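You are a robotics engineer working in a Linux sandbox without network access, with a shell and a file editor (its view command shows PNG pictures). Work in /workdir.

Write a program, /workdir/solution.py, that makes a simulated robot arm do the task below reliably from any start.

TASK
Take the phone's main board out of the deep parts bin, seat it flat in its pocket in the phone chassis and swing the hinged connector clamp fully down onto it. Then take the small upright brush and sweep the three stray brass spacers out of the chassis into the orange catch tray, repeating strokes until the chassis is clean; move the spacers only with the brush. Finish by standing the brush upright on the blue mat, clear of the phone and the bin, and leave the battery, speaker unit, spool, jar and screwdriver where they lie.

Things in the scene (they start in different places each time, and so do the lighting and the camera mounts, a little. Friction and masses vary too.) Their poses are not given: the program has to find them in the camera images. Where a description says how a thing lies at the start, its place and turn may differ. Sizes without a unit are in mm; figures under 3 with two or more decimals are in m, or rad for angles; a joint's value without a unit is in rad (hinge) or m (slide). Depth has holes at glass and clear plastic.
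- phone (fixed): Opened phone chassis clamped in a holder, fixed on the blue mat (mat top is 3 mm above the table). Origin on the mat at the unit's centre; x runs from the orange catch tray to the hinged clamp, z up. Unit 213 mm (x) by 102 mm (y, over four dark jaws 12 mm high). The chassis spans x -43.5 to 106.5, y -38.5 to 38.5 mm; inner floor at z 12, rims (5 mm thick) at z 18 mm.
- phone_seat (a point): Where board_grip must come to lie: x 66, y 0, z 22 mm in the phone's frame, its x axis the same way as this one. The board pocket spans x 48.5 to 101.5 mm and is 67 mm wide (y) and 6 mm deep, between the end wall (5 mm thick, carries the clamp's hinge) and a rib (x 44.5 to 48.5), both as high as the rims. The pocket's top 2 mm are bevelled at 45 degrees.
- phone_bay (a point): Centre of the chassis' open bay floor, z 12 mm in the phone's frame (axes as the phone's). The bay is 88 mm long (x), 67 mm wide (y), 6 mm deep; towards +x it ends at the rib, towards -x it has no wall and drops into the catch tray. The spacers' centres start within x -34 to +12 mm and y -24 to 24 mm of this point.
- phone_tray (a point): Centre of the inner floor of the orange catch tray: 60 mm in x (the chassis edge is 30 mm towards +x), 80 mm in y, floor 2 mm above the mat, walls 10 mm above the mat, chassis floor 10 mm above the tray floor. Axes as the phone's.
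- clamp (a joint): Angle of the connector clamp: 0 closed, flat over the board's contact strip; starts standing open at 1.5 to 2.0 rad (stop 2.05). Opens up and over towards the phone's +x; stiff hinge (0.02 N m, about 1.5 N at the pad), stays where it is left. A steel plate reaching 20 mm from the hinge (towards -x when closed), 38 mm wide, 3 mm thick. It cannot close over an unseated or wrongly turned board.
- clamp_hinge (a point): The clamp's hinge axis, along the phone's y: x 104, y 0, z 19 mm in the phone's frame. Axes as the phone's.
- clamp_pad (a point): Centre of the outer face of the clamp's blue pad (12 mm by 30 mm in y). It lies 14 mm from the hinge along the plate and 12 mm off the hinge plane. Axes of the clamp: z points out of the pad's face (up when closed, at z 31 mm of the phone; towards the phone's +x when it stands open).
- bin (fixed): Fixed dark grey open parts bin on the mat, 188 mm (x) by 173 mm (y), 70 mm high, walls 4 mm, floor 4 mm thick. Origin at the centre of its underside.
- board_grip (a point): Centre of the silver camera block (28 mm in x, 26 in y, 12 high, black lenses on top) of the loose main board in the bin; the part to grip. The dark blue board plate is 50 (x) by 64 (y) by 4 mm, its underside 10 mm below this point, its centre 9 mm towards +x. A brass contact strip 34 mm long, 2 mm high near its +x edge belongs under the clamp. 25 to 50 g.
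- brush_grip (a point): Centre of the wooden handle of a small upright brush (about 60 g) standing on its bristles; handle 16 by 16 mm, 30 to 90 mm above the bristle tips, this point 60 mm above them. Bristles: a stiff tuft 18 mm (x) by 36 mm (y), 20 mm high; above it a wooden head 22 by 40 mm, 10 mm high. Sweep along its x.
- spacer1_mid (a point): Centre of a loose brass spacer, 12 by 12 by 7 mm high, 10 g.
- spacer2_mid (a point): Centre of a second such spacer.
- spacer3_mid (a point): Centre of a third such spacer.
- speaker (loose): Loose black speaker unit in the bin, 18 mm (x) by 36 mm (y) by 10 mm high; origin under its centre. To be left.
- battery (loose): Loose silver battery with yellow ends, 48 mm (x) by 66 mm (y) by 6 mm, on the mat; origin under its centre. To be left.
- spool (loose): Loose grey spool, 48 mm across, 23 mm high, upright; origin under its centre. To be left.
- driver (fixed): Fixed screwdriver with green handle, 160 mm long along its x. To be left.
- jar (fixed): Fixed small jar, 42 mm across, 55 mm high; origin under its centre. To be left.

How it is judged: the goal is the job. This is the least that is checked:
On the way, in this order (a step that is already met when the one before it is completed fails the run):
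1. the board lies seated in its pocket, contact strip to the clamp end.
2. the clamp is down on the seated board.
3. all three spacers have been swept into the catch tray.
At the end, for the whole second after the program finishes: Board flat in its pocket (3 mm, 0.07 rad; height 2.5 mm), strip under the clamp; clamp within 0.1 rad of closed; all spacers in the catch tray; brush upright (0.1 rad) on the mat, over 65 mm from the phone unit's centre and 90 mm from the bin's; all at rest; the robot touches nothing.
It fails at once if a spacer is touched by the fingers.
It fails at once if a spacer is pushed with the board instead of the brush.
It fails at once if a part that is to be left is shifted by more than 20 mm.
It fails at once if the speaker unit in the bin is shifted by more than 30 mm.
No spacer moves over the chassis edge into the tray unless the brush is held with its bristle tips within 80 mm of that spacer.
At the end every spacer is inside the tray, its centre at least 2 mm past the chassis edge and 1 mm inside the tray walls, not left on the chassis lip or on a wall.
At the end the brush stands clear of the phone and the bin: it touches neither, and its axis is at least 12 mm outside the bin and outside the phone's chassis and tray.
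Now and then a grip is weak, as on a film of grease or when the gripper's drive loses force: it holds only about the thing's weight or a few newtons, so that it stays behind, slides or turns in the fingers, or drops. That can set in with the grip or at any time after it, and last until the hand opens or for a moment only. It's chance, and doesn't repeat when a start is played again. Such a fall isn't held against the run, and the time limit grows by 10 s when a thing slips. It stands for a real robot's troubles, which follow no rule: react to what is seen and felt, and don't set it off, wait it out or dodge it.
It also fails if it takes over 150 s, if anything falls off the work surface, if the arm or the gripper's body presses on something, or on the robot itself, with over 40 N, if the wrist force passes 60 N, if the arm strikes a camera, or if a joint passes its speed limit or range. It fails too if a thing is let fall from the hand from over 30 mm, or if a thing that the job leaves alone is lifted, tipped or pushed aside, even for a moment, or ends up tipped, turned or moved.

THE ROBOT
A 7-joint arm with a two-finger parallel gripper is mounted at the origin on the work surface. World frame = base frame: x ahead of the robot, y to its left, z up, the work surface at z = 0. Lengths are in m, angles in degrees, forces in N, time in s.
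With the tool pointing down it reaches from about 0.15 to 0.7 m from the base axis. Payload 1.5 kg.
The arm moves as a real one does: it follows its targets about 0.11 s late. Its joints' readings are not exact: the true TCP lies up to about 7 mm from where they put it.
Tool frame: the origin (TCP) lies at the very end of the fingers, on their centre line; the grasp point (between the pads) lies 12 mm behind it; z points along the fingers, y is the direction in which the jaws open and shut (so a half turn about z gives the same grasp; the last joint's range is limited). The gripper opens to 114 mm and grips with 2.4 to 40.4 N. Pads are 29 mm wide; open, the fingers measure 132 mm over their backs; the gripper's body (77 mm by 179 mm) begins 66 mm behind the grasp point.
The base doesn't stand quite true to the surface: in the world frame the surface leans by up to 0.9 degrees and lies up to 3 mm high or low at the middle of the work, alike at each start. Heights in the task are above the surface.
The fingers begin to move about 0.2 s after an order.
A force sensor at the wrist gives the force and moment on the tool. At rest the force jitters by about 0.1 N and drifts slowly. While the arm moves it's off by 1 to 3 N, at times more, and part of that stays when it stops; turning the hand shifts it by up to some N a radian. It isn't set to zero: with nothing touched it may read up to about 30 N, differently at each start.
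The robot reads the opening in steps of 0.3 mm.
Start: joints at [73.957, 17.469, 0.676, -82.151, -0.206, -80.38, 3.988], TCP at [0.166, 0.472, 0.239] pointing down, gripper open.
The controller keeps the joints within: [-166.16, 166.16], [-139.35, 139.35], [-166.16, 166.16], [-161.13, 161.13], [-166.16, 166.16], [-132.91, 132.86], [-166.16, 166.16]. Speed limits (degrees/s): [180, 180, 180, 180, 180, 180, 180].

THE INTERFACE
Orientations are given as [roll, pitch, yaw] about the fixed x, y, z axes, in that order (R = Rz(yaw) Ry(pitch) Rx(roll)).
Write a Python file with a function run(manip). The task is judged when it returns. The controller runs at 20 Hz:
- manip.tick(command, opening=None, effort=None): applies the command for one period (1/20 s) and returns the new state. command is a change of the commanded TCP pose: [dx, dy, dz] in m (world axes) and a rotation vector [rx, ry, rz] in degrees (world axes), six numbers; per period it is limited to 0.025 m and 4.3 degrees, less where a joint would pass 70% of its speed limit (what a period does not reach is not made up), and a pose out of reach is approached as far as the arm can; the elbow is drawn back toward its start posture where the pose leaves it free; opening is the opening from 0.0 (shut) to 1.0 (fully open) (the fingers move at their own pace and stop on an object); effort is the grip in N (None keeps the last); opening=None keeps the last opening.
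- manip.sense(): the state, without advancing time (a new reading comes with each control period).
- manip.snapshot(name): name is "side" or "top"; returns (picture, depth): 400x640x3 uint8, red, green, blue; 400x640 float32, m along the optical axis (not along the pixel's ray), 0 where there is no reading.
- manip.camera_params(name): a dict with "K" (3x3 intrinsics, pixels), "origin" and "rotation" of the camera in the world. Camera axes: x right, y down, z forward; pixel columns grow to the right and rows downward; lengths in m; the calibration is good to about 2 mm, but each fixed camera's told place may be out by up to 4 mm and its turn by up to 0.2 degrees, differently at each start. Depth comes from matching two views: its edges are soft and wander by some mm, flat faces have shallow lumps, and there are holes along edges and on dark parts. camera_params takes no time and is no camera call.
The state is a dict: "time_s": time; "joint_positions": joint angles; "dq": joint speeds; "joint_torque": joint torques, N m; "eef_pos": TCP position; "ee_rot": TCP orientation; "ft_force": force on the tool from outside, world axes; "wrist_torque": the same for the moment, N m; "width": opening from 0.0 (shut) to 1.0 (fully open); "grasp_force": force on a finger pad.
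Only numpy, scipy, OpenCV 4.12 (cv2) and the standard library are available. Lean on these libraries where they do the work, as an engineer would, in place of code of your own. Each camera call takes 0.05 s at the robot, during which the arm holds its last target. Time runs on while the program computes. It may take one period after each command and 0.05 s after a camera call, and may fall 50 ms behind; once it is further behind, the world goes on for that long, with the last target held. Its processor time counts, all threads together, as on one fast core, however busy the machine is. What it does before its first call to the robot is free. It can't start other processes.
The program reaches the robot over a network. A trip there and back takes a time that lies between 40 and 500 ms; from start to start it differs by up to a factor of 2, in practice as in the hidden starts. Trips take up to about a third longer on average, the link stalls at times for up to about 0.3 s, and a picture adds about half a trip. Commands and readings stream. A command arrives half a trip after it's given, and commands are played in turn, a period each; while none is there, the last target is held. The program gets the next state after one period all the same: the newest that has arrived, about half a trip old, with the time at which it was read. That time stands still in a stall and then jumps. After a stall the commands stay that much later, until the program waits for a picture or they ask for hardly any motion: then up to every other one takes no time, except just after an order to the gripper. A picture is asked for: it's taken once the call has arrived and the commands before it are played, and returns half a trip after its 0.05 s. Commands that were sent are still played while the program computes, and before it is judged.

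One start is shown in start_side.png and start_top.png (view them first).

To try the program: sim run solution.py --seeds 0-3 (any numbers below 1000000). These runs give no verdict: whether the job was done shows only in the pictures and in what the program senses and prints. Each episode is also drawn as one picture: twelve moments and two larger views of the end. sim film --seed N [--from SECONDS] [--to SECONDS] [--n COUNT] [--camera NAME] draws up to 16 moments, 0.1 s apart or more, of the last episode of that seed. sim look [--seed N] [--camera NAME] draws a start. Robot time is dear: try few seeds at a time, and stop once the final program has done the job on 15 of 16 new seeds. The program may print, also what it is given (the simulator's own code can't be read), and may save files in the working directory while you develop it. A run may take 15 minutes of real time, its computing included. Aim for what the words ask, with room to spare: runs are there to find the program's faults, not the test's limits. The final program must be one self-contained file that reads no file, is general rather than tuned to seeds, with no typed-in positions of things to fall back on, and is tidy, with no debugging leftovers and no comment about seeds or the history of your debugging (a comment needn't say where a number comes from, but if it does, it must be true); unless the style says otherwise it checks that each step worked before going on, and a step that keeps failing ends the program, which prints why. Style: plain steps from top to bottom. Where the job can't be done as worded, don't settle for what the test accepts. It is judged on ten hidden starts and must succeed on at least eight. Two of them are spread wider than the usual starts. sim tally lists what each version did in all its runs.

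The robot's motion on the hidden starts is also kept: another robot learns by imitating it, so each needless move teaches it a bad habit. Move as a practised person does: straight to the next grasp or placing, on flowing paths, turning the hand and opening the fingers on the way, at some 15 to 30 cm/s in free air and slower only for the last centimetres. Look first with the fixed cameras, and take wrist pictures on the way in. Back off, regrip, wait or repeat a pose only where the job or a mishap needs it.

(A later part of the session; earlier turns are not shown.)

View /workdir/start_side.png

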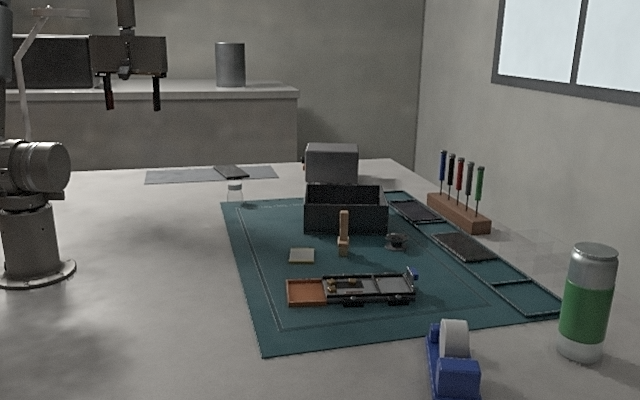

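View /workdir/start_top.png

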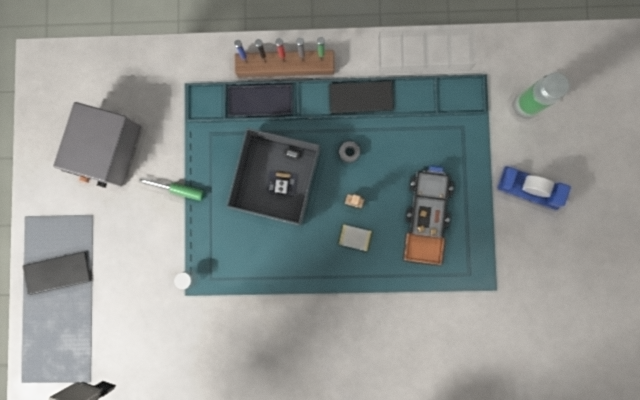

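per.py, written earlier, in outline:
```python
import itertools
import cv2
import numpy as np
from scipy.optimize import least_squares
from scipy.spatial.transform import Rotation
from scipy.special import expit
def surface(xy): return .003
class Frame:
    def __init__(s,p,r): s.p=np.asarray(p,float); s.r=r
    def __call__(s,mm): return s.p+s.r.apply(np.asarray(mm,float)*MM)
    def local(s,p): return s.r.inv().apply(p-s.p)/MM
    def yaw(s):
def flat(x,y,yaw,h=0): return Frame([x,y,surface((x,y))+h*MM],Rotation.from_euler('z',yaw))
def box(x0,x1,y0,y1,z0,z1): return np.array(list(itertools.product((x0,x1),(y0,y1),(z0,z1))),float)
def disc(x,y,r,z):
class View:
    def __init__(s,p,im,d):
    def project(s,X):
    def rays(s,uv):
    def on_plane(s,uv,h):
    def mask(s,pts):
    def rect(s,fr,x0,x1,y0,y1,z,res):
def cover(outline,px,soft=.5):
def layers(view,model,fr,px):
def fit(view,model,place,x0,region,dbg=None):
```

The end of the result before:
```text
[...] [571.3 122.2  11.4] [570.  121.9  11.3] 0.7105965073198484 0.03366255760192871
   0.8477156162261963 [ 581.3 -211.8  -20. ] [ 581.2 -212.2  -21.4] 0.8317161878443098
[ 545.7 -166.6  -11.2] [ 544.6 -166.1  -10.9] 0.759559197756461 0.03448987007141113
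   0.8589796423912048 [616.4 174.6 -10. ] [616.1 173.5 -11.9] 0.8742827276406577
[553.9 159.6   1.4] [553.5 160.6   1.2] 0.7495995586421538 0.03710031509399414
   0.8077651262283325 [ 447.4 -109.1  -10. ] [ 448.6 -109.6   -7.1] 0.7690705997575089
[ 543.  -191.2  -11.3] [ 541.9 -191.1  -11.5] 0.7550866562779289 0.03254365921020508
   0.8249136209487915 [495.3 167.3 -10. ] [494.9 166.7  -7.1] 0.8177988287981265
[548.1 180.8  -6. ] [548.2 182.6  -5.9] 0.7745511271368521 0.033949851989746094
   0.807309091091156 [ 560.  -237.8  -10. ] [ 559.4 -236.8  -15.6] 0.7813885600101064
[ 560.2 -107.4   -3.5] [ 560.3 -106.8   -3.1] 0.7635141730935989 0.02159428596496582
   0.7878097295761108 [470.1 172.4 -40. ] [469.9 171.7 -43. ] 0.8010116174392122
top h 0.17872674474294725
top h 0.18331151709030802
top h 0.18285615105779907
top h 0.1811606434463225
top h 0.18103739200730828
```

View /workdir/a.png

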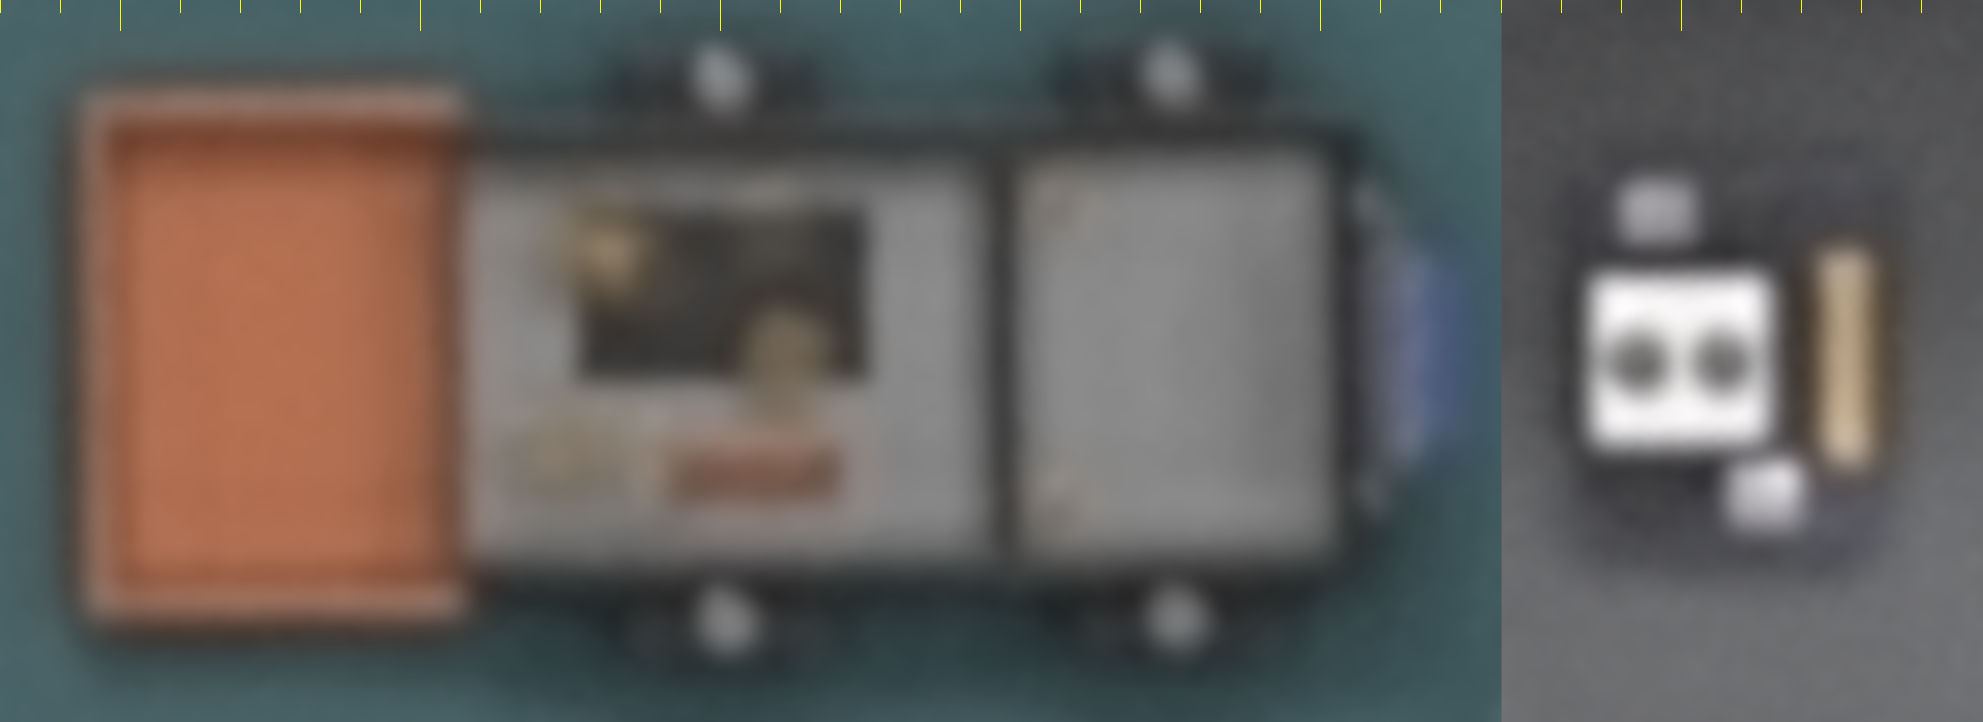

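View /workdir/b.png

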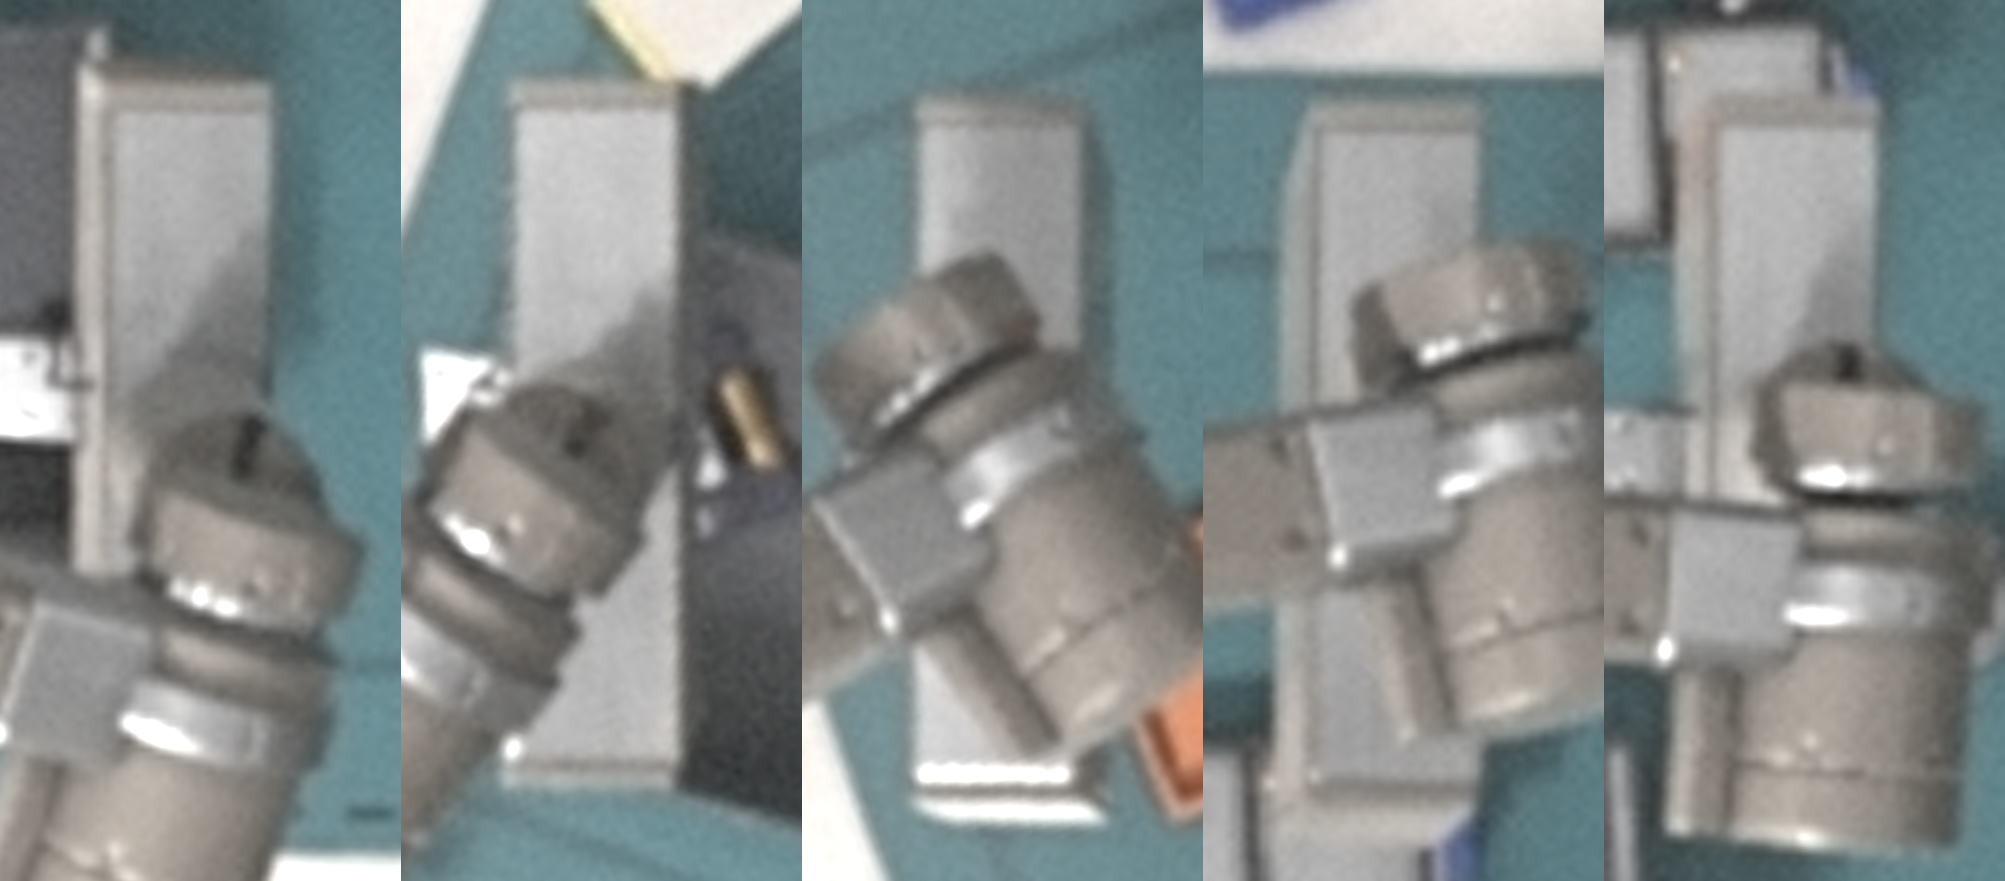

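```bash
cd /workdir; cat > exp2.py <<'E'
import numpy as np, pickle, os, cv2
from scipy.spatial.transform import Rotation as R
exec(open('/workdir/per.py').read())
def run(manip):
    shots=[];touch=[]
    V=View(manip.camera_params('top'),*manip.snapshot('top'))
    s=manip.sense()
    shots.append(dict(top=(V.im.astype('u1'),V.d),side=manip.snapshot('side'),s=s))
    r,g,b=cv2.GaussianBlur(V.im,(0,0),1).transpose(2,0,1)
    teal=(np.minimum(g,b)>1.15*r+3)&(abs(g-b)<.25*g)
    D=cv2.distanceTransform(cv2.morphologyEx(teal.astype('u1'),cv2.MORPH_CLOSE,np.ones((3,3))),cv2.DIST_L2,5)
    v,u=np.nonzero(D>17);F=V.on_plane(np.c_[u,v],0);F=F[F[:,0]<.68]
    cur=[s['eef_pos'].copy(),R.from_euler('xyz',s['ee_rot'],degrees=True)]
    def tick(p,r,o=None):
        s=manip.tick(np.r_[p-cur[0],(r*cur[1].inv()).as_rotvec(degrees=True)],o); cur[:]=[p,r]; return s
    def go(p,yaw,o=None,v=.25,hold=0):
        p=np.array(p);r=R.from_euler('xyz',[180,0,yaw],degrees=True);p0,r0=cur
        rv=(r*r0.inv()).as_rotvec(); n=int(max(np.linalg.norm(p-p0)/v,np.linalg.norm(rv)/1.,.5)*20*1.5)
        for i in range(1,n+1):
            t=i/n;t=t**3*(10-15*t+6*t*t); tick(p0+(p-p0)*t,R.from_rotvec(rv*t)*r0,o)
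        for i in range(hold): tick(p,r)
    first=True
    for q in [(.42,.2),(.64,.2),(.55,0),(.64,-.2),(.42,-.2)]:
        p=F[np.linalg.norm(F[:,:2]-q,axis=1).argmin()]
        go((p[0],p[1],.115),0,0,hold=20 if first else 0)
        if first:
            s=manip.sense();cur[:]=[s['eef_pos'].copy(),R.from_euler('xyz',s['ee_rot'],degrees=True)];first=False
        go((p[0],p[1],.016),0,hold=8)
        a=manip.snapshot('top');b=manip.snapshot('side');s=manip.sense();shots.append(dict(top=a,side=b,s=s))
        f0=s['ft_force'];L=[]
        for i in range(200):
            s=tick(cur[0]-[0,0,.00013],cur[1]);L.append((s['eef_pos'][2],s['ft_force'][2]-f0[2]))
            if L[-1][1]>3: break
        zc=s['eef_pos'].copy()
        go((p[0],p[1],.115),0)
        print((zc*1e3).round(1),np.round(np.array(L[-6:])*[1e3,1],1).tolist()); touch.append(zc)
    pickle.dump(dict(touch=touch,shots=shots,top_p=manip.camera_params('top'),side_p=manip.camera_params('side')),open('/workdir/d/t_%d.pkl'%int(V.o[0]*1e6),'wb'))
E
sim run exp2.py --seeds 7-9; ls d
cat > t2.py <<'E'
from per import *
import pickle
g=pickle.load(open('d/e_6.pkl','rb'));H=[]
for sh in g['shots'][1:]:
    V=View(g['side_p'],*sh['side']);s=sh['s'];r=Rotation.from_euler('xyz',s['ee_rot'],degrees=True)
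    for y in (88,s['width']*57+9):
      f=Frame(s['eef_pos']+r.apply([0,y*MM,0]),r*Rotation.from_euler('x',-90,degrees=True))
      a=(255*(V.rect(f,-35,35,-20,210,0,1/3).clip(0,255)/255)**.6).astype('u1')
      for k in range(0,230,10): cv2.line(a,(0,k*3),(10 if (210-k)%50 else 25,k*3),(255,255,0))
      H.append(a)
cv2.imwrite('b.png',np.hstack(H)[...,::-1])
E
python3 t2.py
```

View /workdir/b.png

```text
seed 7: ran (51.51 s)
  peaks (forces smoothed over 0.04 s; joint_speed as a share of its limit): {'wrist_N': 10.71, 'joint_speed': 0.36}
  printed:
    [405.  198.5   5.5] [[5.6, -0.4], [5.6, -0.4], [5.6, -0.4], [5.6, -0.4], [5.5, 2.2], [5.5, 3.0]]
    [678.4 128.2   5.9] [[6.0, 1.1], [6.0, 1.0], [5.9, 1.6], [5.9, 2.3], [5.9, 2.8], [5.9, 3.1]]
    [553.4 -30.7   5.9] [[5.9, 0.7], [5.9, 1.3], [5.9, 1.8], [5.9, 2.3], [5.9, 2.6], [5.9, 3.3]]
    [ 674.9 -200.1    6.7] [[6.8, 1.0], [6.8, 1.1], [6.8, 2.0], [6.8, 2.3], [6.8, 2.6], [6.7, 3.5]]
    [ 404.8 -117.8    5.9] [[6.2, 0.1], [6.0, 0.1], [5.9, 1.3], [5.9, 2.0], [5.9, 2.7], [5.9, 3.1]]
seed 8: ran (52.04 s)
  peaks (forces smoothed over 0.04 s; joint_speed as a share of its limit): {'wrist_N': 11.05, 'joint_speed': 0.36}
  printed:
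    [417.8 198.3   5.5] [[5.6, 0.1], [5.5, 0.6], [5.5, 1.3], [5.5, 1.6], [5.5, 2.3], [5.5, 3.1]]
    [639.3 258.3   5.9] [[5.9, 0.9], [5.9, 1.2], [5.9, 1.3], [5.9, 2.1], [5.9, 2.6], [5.9, 3.0]]
    [587.6  -5.8   5.9] [[5.9, 0.5], [5.9, 0.9], [5.9, 1.5], [5.9, 2.1], [5.9, 2.5], [5.9, 3.2]]
    [ 635.9 -258.2    7. ] [[7.0, 0.8], [7.0, 0.8], [7.0, 1.2], [7.0, 2.1], [7.0, 2.9], [7.0, 3.2]]
    [ 419.3 -202.2    6.3] [[6.4, 0.2], [6.4, 0.1], [6.4, 1.3], [6.4, 1.9], [6.4, 2.3], [6.3, 3.2]]
seed 9: ran (49.38 s)
  peaks (forces smoothed over 0.04 s; joint_speed as a share of its limit): {'wrist_N': 8.78, 'joint_speed': 0.36}
  printed:
    [426.4 118.8   5.4] [[5.5, 0.1], [5.4, 1.2], [5.4, 1.1], [5.4, 1.9], [5.4, 2.4], [5.4, 3.7]]
    [644.2 195.4   5.8] [[5.9, 1.0], [5.9, 1.3], [5.9, 2.1], [5.9, 2.4], [5.8, 2.8], [5.8, 3.4]]
    [550.2   0.7   5.8] [[5.8, 0.5], [5.8, 0.8], [5.8, 1.3], [5.8, 1.8], [5.8, 2.4], [5.8, 3.1]]
    [ 649.9 -262.1    7. ] [[7.1, 0.7], [7.0, 1.1], [7.0, 1.3], [7.0, 2.1], [7.0, 2.7], [7.0, 3.1]]
    [ 420.3 -200.7    6.3] [[6.4, -0.1], [6.4, 0.6], [6.4, 1.3], [6.3, 2.0], [6.3, 2.6], [6.3, 3.4]]
seed 7 drawn, picture: /workdir/pics/film_10_7.png
seed 8 drawn, picture: /workdir/pics/film_10_8.png
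seed 9 drawn, picture: /workdir/pics/film_10_9.png
3 run
e_6.pkl
g0.pkl
g1.pkl
g2.pkl
g3.pkl
g4.pkl
g5.pkl
t_476703.pkl
t_487598.pkl
t_510432.pkl
```

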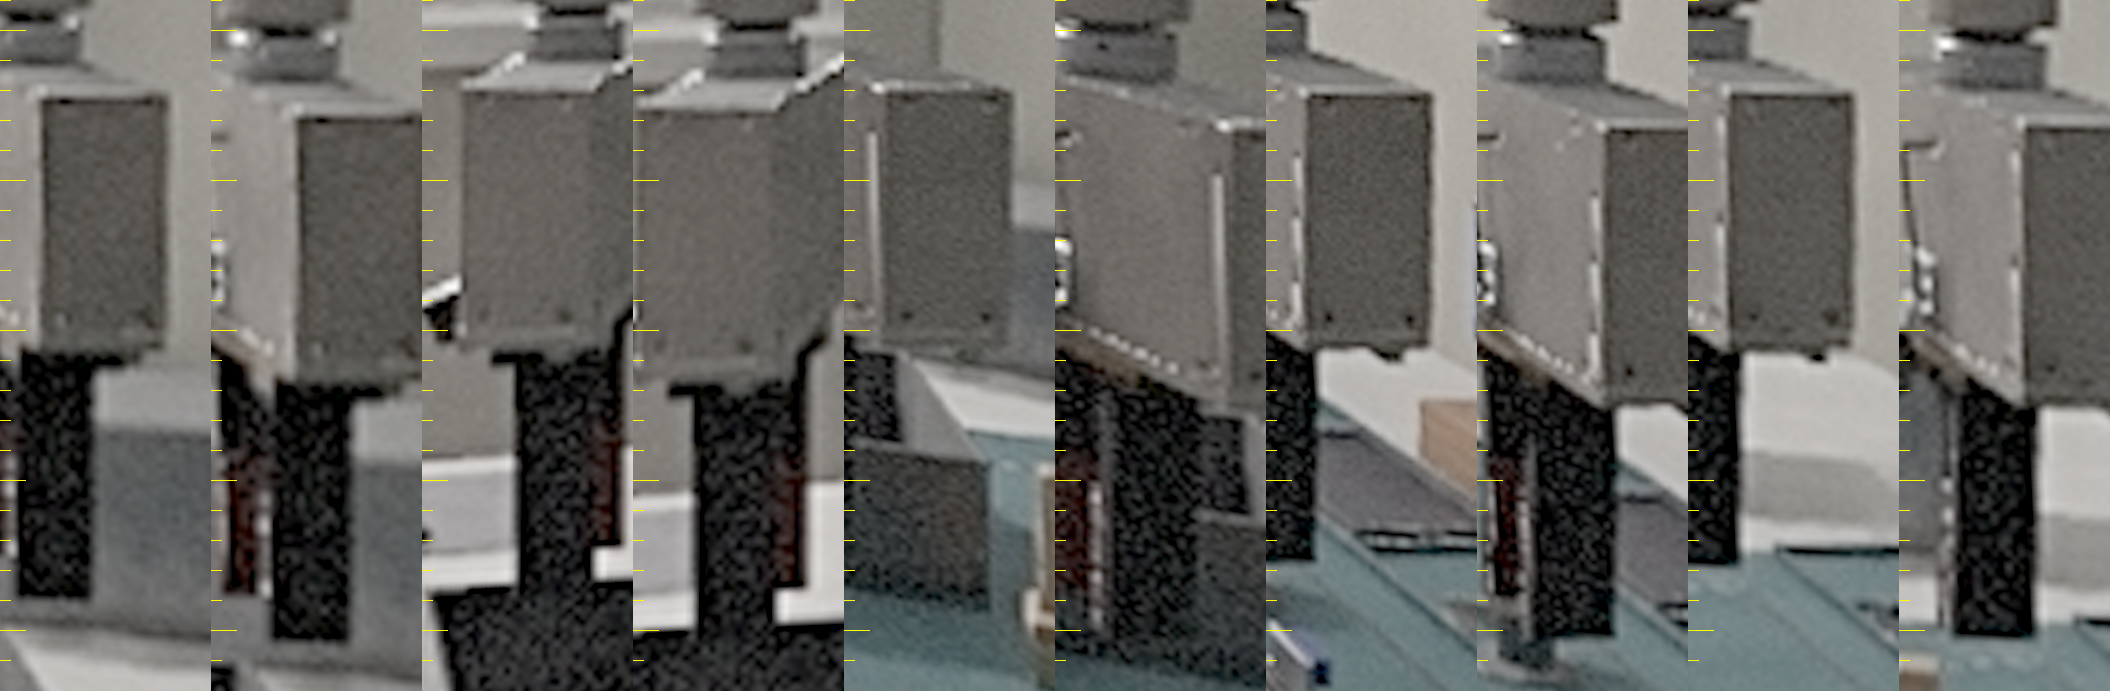

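```bash
cd /workdir; cat > t3.py <<'E'
from per import *
import pickle,glob
T=np.array([t for f in glob.glob('d/t_*') for t in pickle.load(open(f,'rb'))['touch']])*1e3
A=np.c_[np.ones(len(T)),T[:,0]-500,T[:,1]];c=np.linalg.lstsq(A,T[:,2],rcond=None)[0];print(c,(A@c-T[:,2]).round(2))
def model(w,L,c,h=181):
    return [('side',box(-w,w,-L,L,-h,-97)),('cap',box(-w,w,-L,L,-h,-h)),('top',box(-w,w,-c,c,-h,-h))]
def fith(V,B,tool,free=False,sg=1):
    reg=V.mask(tool(box(-34,34,sg*55,sg*104,-181,-181)))
    v,u=np.nonzero(reg); zz=V.o[2]+V.rays(np.c_[u,v])[:,2]*V.d[v,u]
    hi=np.zeros(reg.shape,'u1');hi[v,u]=(zz>tool.p[2]+.21)&(V.d[v,u]>0)
    v,u=np.nonzero(reg&~(cv2.dilate(hi,np.ones((5,5)))>0)); px=np.c_[u,v].astype('f4'); col=V.im[v,u]@MIX; bg=B.im[v,u]/100
    def res(x):
        A=layers(V,model(*(x[2:] if free else (21,89.5,82.5))) if not free else model(x[2],89.5,x[3]),Frame(tool.p+[x[0]*MM,x[1]*MM,0],tool.r),px).astype(float) if True else 0
        A=np.c_[A,A[:,-1:]*bg]
        return (A@np.linalg.solve(A.T@A+1e-3*np.eye(A.shape[1]),A.T@col)-col).ravel()
    G=[np.r_[a,b,[21,82.5] if free else []] for a in range(-9,10,3) for b in range(-9,10,3)]
    x0=min(G,key=lambda x:np.abs(res(x)).sum())
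    s=least_squares(res,x0,jac=lambda x:np.array([(res(x+d)-res(x-d))/.6 for d in .3*np.eye(len(x))]).T,loss='soft_l1',f_scale=8,max_nfev=12,ftol=1e-4)
    im=V.im.copy(); im[v,u]=(s.fun.reshape(-1,3)+col)@np.linalg.inv(MIX)
    return s.x,1-np.sum(s.fun**2)/np.sum((col-col.mean(0))**2),im,len(v)
rows=[]
for f in ['d/e_6.pkl']+sorted(glob.glob('d/t_*')):
    g=pickle.load(open(f,'rb'));B=View(g['top_p'],*g['shots'][0]['top']);print(f);r=[]
    for sh in g['shots'][1:]:
        V=View(g['top_p'],*sh['top']);s=sh['s'];tool=Frame(s['eef_pos'],Rotation.from_euler('xyz',s['ee_rot'],degrees=True))
        x,q,im,n=fith(V,B,tool);x2,q2,_,_=fith(V,B,tool,True);x3,q3,_,n3=fith(V,B,tool,False,-1) if tool.p[1]<-.13 or tool.p[0]<.47 and tool.p[1]>.13 else (x*0,0,0,0)
        print((tool.p*1e3).round(),x.round(1),round(q,2),n,'|',x2.round(1),round(q2,2),'|',x3.round(1),round(q3,2),n3)
        a=V.rect(tool,-45,45,30,115,-181,.45);V.im=im;r+=[a,V.rect(tool,-45,45,30,115,-181,.45)]
    rows.append(np.hstack(r))
cv2.imwrite('a.png',(np.vstack(rows)*1.3).clip(0,255).astype('u1')[...,::-1])
E
python3 t3.py
```

View /workdir/a.png

```text
[ 5.94120967e+00  2.02693098e-03 -2.24257726e-03] [-0.15  0.11  0.25  0.01  0.15 -0.14 -0.24  0.24 -0.17 -0.11  0.11 -0.04
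  0.25 -0.17 -0.09]
d/e_6.pkl
[603. 180. 112.] [-4.   4.9] 0.92 1032 | [-4.   5.  21.7 86.6] 0.93 | [-0.  0.] 0 0
[463. 140. 112.] [-2.9 -0. ] 0.97 1041 | [-2.7 -0.4 20.3 80.8] 0.98 | [-2.9  0.8] 0.96 814
[ 463. -140.  112.] [-2.8 -0.7] 0.83 1032 | [-2.7 -0.6 20.5 81.1] 0.84 | [-3.3  5.3] 0.64 658
[ 623. -180.  111.] [-2.3  2.7] 0.96 1036 | [-2.3  2.5 20.8 81.7] 0.96 | [-2.9  1.3] 0.95 730
[623.   0. 112.] [-2.2  3.2] 0.94 1032 | [-1.1  2.7 19.7 81.7] 0.94 | [-0.  0.] 0 0
d/t_476703.pkl
[405. 199.  16.] [-2.6 -2.9] 0.97 924 | [-2.7 -3.  19.8 80.8] 0.97 | [-4.8  3.2] 0.86 444
[678. 128.  16.] [-5.2 -0.6] 0.81 850 | [-5.2 -2.3 21.2 86.5] 0.82 | [-0. -0.] 0 0
[553. -31.  16.] [-3.5 -5.8] 0.93 877 | [-3.8 -4.  21.9 84.6] 0.93 | [-0. -0.] 0 0
[ 675. -200.   16.] [-2.9 -5.1] 0.87 850 | [-3.1 -3.6 21.5 84.2] 0.87 | [-5.2 11.2] 0.66 674
[ 405. -118.   16.] [-2.1  0.4] 0.96 906 | [-2.   0.6 20.7 82.7] 0.96 | [-0.  0.] 0 0
d/t_487598.pkl
[426. 119.  16.] [ 5.  -3.5] 0.9 851 | [ 5.  -4.4 20.7 81.6] 0.9 | [ 0. -0.] 0 0
[644. 195.  16.] [4.9 2.2] 0.84 821 | [ 5.6  2.3 19.7 79.5] 0.86 | [0. 0.] 0 0
[550.   1.  16.] [5.1 3.6] 0.95 839 | [ 6.1  3.7 19.6 79.9] 0.95 | [0. 0.] 0 0
[ 650. -262.   16.] [3.  5.3] 0.93 783 | [ 3.2  5.3 20.5 83.7] 0.93 | [ 6.7 -0.2] 0.78 738
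[ 420. -201.   16.] [5.5 3.5] 0.9 800 | [ 5.5  4.  20.  81. ] 0.9 | [4.1 4.8] 0.9 606
d/t_510432.pkl
[418. 198.  16.] [-1.7  0. ] 0.86 877 | [-1.7  0.  21.  82.7] 0.86 | [-1.9  0.7] 0.93 388
[639. 258.  16.] [-2.4  2.9] 0.85 851 | [-2.2  2.8 21.7 89.9] 0.86 | [-0.  0.] 0 0
[588.  -6.  17.] [-2.9  1.2] 0.82 821 | [-2.9  0.3 22.1 88.2] 0.82 | [-0.  0.] 0 0
[ 636. -258.   16.] [-1.2  0.8] 0.89 703 | [-1.   0.8 21.6 80.8] 0.89 | [-1.3  2.7] 0.83 760
[ 419. -202.   17.] [-1.1  1.4] 0.85 780 | [-1.   0.7 21.6 81.6] 0.85 | [-1.6  2.6] 0.68 755
```

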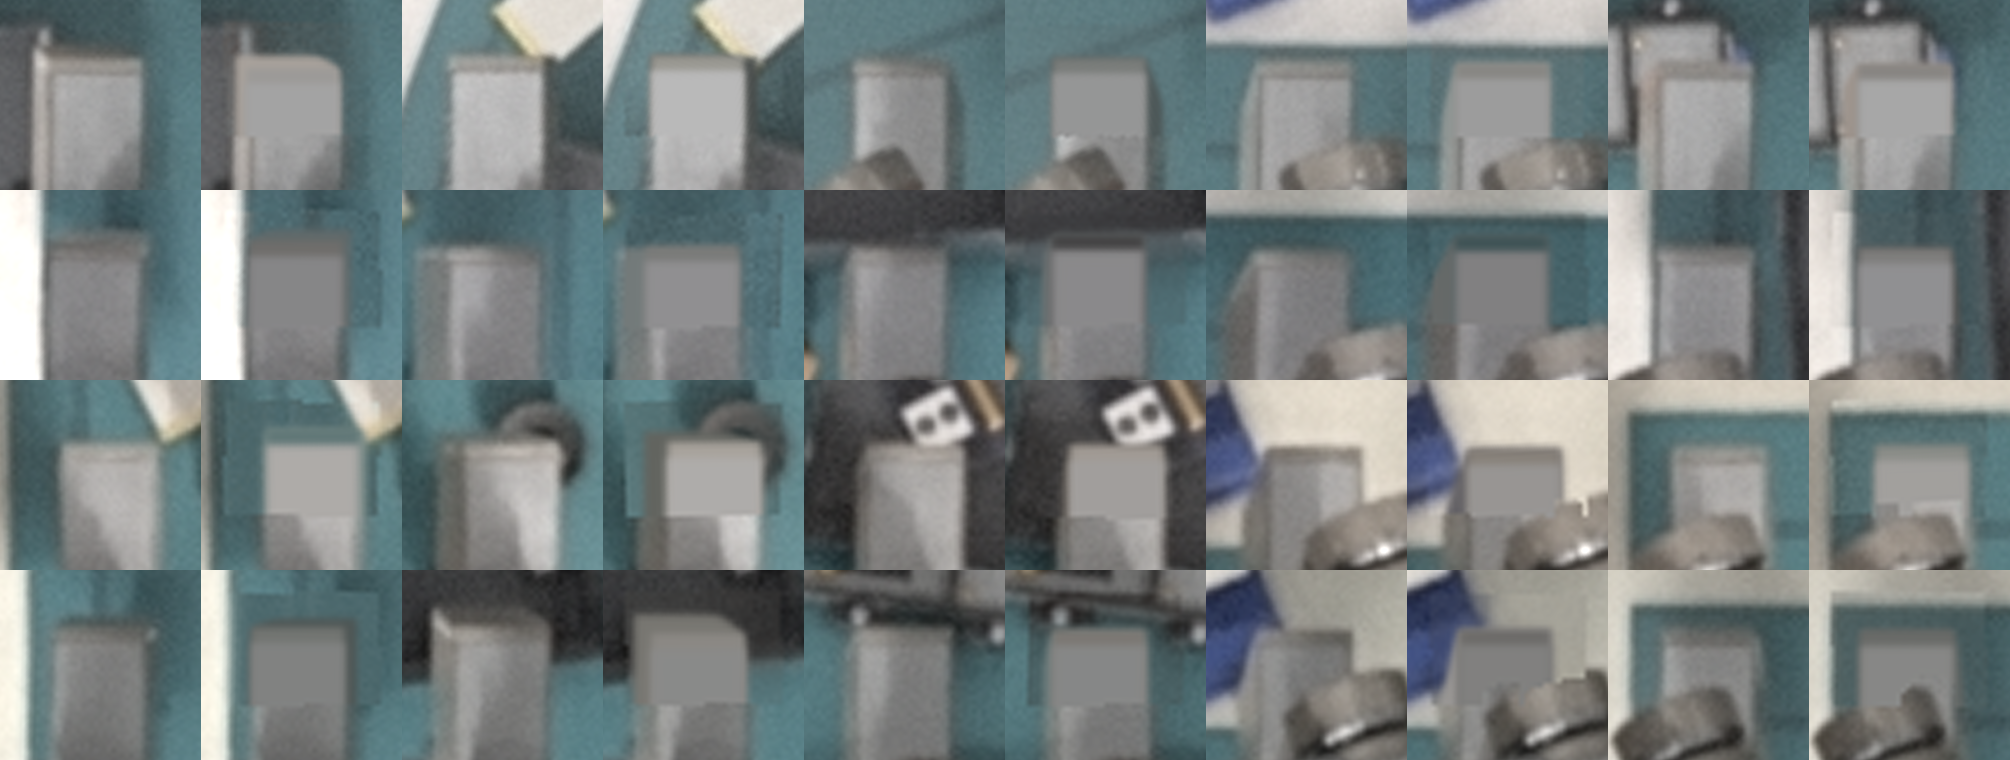

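```bash
cd /workdir; cat > t3.py <<'E'
from per import *
import per,pickle,glob
def fith(V,B,tool,sg=1,lw=.33,cap=.88,side=.8,rid=8,L=89.5,w=21,grad=True):
    MIX=np.array([[lw,lw,lw],[1,-1,0],[0,1,-1]]).T
    M=[('side',box(-w,w,-L,L,-181,-97)),('cap',box(-w,w,-L,L,-181,-181)),('top',box(-w,w,-L+7,L-7,-181,-181))]
    reg=V.mask(tool(box(-36,36,sg*55,sg*106,-181,-181)))
    v,u=np.nonzero(reg); zz=V.o[2]+V.rays(np.c_[u,v])[:,2]*V.d[v,u]
    hi=np.zeros(reg.shape,'u1');hi[v,u]=(zz>tool.p[2]+.21)&(V.d[v,u]>0)
    v,u=np.nonzero(reg&~(cv2.dilate(hi,np.ones((5,5)))>0)); px=np.c_[u,v].astype('f4'); col=V.im[v,u]@MIX; bg=cv2.GaussianBlur(B.im,(0,0),.5)[v,u]@MIX
    c=(px-px.mean(0))/15; P=np.c_[np.ones(len(c)),c]
    if grad==2:P=np.c_[P,c**2,c[:,0]*c[:,1]]
    def res(x):
        t,k,s,f=layers(V,M,Frame(tool.p+[x[0]*MM,x[1]*MM,0],tool.r),px).astype(float).T
        h=t+cap*k+side*s
        out=[]
        for ch in range(3):
            A=np.c_[h[:,None]*(P if ch==0 else P[:,:1]),(f*bg[:,ch])[:,None]*P]
            reg=np.full(A.shape[1],1e-3)
            if ch==0: A=np.c_[A,k,s];reg=np.r_[reg,rid,rid]
            else: A=np.c_[A,f];reg=np.r_[reg,1e-3]
            cf=np.linalg.solve(A.T@A+np.diag(reg),A.T@col[:,ch])
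            out.append(A@cf-col[:,ch])
        return np.array(out).T.ravel()
    G=[np.r_[a,b] for a in range(-9,10,3) for b in range(-9,10,3)]
    x0=min(G,key=lambda x:np.abs(res(x)).sum())
    s=least_squares(res,x0,jac=lambda x:np.array([(res(x+d)-res(x-d))/.6 for d in .3*np.eye(len(x))]).T,loss='soft_l1',f_scale=6,max_nfev=12,ftol=1e-4)
    return s.x
D=[]
for f in ['d/e_6.pkl']+sorted(glob.glob('d/t_*')):
    g=pickle.load(open(f,'rb'));B=View(g['top_p'],*g['shots'][0]['top'])
    D.append([(View(g['top_p'],*sh['top']),B,Frame(sh['s']['eef_pos'],Rotation.from_euler('xyz',sh['s']['ee_rot'],degrees=True))) for sh in g['shots'][1:]])
for kw in [dict(),dict(rid=1e4),dict(lw=.15),dict(lw=.15,rid=1e4),dict(lw=.1,rid=30),dict(lw=.15,rid=30,grad=2),dict(lw=.03,rid=30)]:
    X=np.array([[fith(*d,**kw) for d in e] for e in D]); Pp=np.array([[d[2].p[:2] for d in e] for e in D]).reshape(-1,2)-[.53,0]
    A=np.c_[np.kron(np.eye(4),np.ones((5,1))),Pp];c=np.linalg.lstsq(A,X.reshape(-1,2),rcond=None)[0];r=A@c-X.reshape(-1,2)
    print(kw,r.std(0).round(2),abs(r).max(0).round(1),c[4:].round(1).tolist());print(X[...,0].round(1).tolist(),'\n',X[...,1].round(1).tolist())
E
python3 t3.py
```

```text
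{} [0.54 2.22] [1.1 6.6] [[-1.7, 2.1], [-1.5, -2.5]]
[[-4.0, -2.8, -1.9, -1.8, -1.9], [-2.8, -2.5, -2.4, -2.1, -1.7], [4.3, 3.9, 4.0, 3.4, 4.4], [-0.9, -1.2, 0.5, -1.4, 0.2]] 
 [[4.4, 0.4, 1.0, 2.8, 3.3], [-1.2, -0.3, -5.8, 1.7, 0.7], [2.7, 3.0, 3.7, 5.2, 4.5], [0.0, 1.3, -7.0, 1.3, 2.0]]
{'rid': 10000.0} [0.56 0.84] [1.2 1.4] [[-1.8, 2.7], [-1.6, -3.3]]
[[-4.2, -3.3, -1.6, -1.8, -1.9], [-2.9, -2.3, -2.4, -2.4, -2.3], [4.2, 3.7, 4.1, 3.5, 4.3], [-0.9, -1.3, -0.6, -1.7, 0.4]] 
 [[3.0, 0.8, 1.4, 2.5, 3.3], [-1.0, -0.4, 2.2, 1.8, 1.9], [2.9, 3.0, 3.7, 5.3, 4.6], [0.0, 2.5, 1.4, 1.5, 2.8]]
{'lw': 0.15} [0.54 2.08] [1.2 6.5] [[-1.3, 2.5], [-1.9, -2.3]]
[[-4.0, -2.7, -2.2, -1.4, -1.9], [-3.2, -2.5, -2.5, -2.1, -1.6], [4.0, 3.7, 4.0, 3.6, 4.4], [-1.0, -1.3, 0.2, -1.5, 0.1]] 
 [[2.8, 0.2, 0.4, 2.0, 3.2], [-1.5, -0.8, -5.8, 1.3, -0.2], [2.7, 3.1, 3.6, 5.3, 4.3], [0.2, 1.0, -7.0, 1.3, 1.2]]
{'lw': 0.15, 'rid': 10000.0} [0.53 0.68] [1.2 1.3] [[-1.3, 4.2], [-1.9, -2.6]]
[[-4.1, -2.9, -2.0, -1.5, -1.8], [-3.3, -2.5, -2.5, -2.3, -2.1], [3.9, 3.6, 4.0, 3.6, 4.4], [-1.0, -1.3, -0.6, -1.7, 0.2]] 
 [[2.0, 0.3, 0.6, 1.8, 3.2], [-1.5, -0.8, 0.8, 1.5, 0.6], [2.8, 3.2, 3.6, 5.4, 4.4], [0.2, 2.1, 0.8, 1.4, 1.4]]
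{'lw': 0.1, 'rid': 30} [0.55 1.92] [1.3 6.1] [[-0.8, 2.5], [-2.0, -2.4]]
[[-4.0, -2.7, -2.4, -1.3, -1.9], [-3.5, -2.6, -2.6, -2.2, -1.8], [3.8, 3.6, 4.0, 3.7, 4.4], [-1.0, -1.3, -0.0, -1.6, 0.0]] 
 [[1.4, 0.1, 0.1, 1.3, 3.1], [-1.6, -0.9, -5.2, 1.2, -0.3], [2.7, 3.3, 3.6, 5.6, 4.3], [0.2, 0.9, -6.7, 1.3, 0.7]]
{'lw': 0.15, 'rid': 30, 'grad': 2} [0.54 2.07] [1.3 6.2] [[-1.7, 0.2], [-2.0, -4.4]]
[[-4.3, -2.5, -2.1, -1.6, -2.1], [-3.4, -2.7, -2.7, -2.4, -2.2], [3.8, 3.7, 4.3, 3.7, 4.3], [-0.7, -1.6, 0.1, -1.3, 0.5]] 
 [[0.9, 0.4, 0.7, 2.5, 3.4], [-0.8, -0.2, -5.6, 2.1, 0.6], [3.1, 3.0, 3.8, 5.4, 4.7], [0.5, -0.9, -7.0, 1.9, 1.5]]
{'lw': 0.03, 'rid': 30} [0.56 1.72] [1.4 4.5] [[0.3, 3.5], [-2.0, -4.0]]
[[-3.3, -2.7, -2.7, -1.0, -1.8], [-4.1, -2.7, -2.7, -2.2, -1.9], [3.5, 3.3, 4.0, 4.0, 4.3], [-1.0, -0.9, -0.3, -1.7, -0.0]] 
 [[-0.2, -0.0, -0.2, 0.7, 2.8], [-1.7, -1.2, -4.8, 1.0, -1.0], [2.7, 4.0, 2.2, 8.1, 4.2], [0.3, -1.0, -5.2, 1.3, 0.3]]
```

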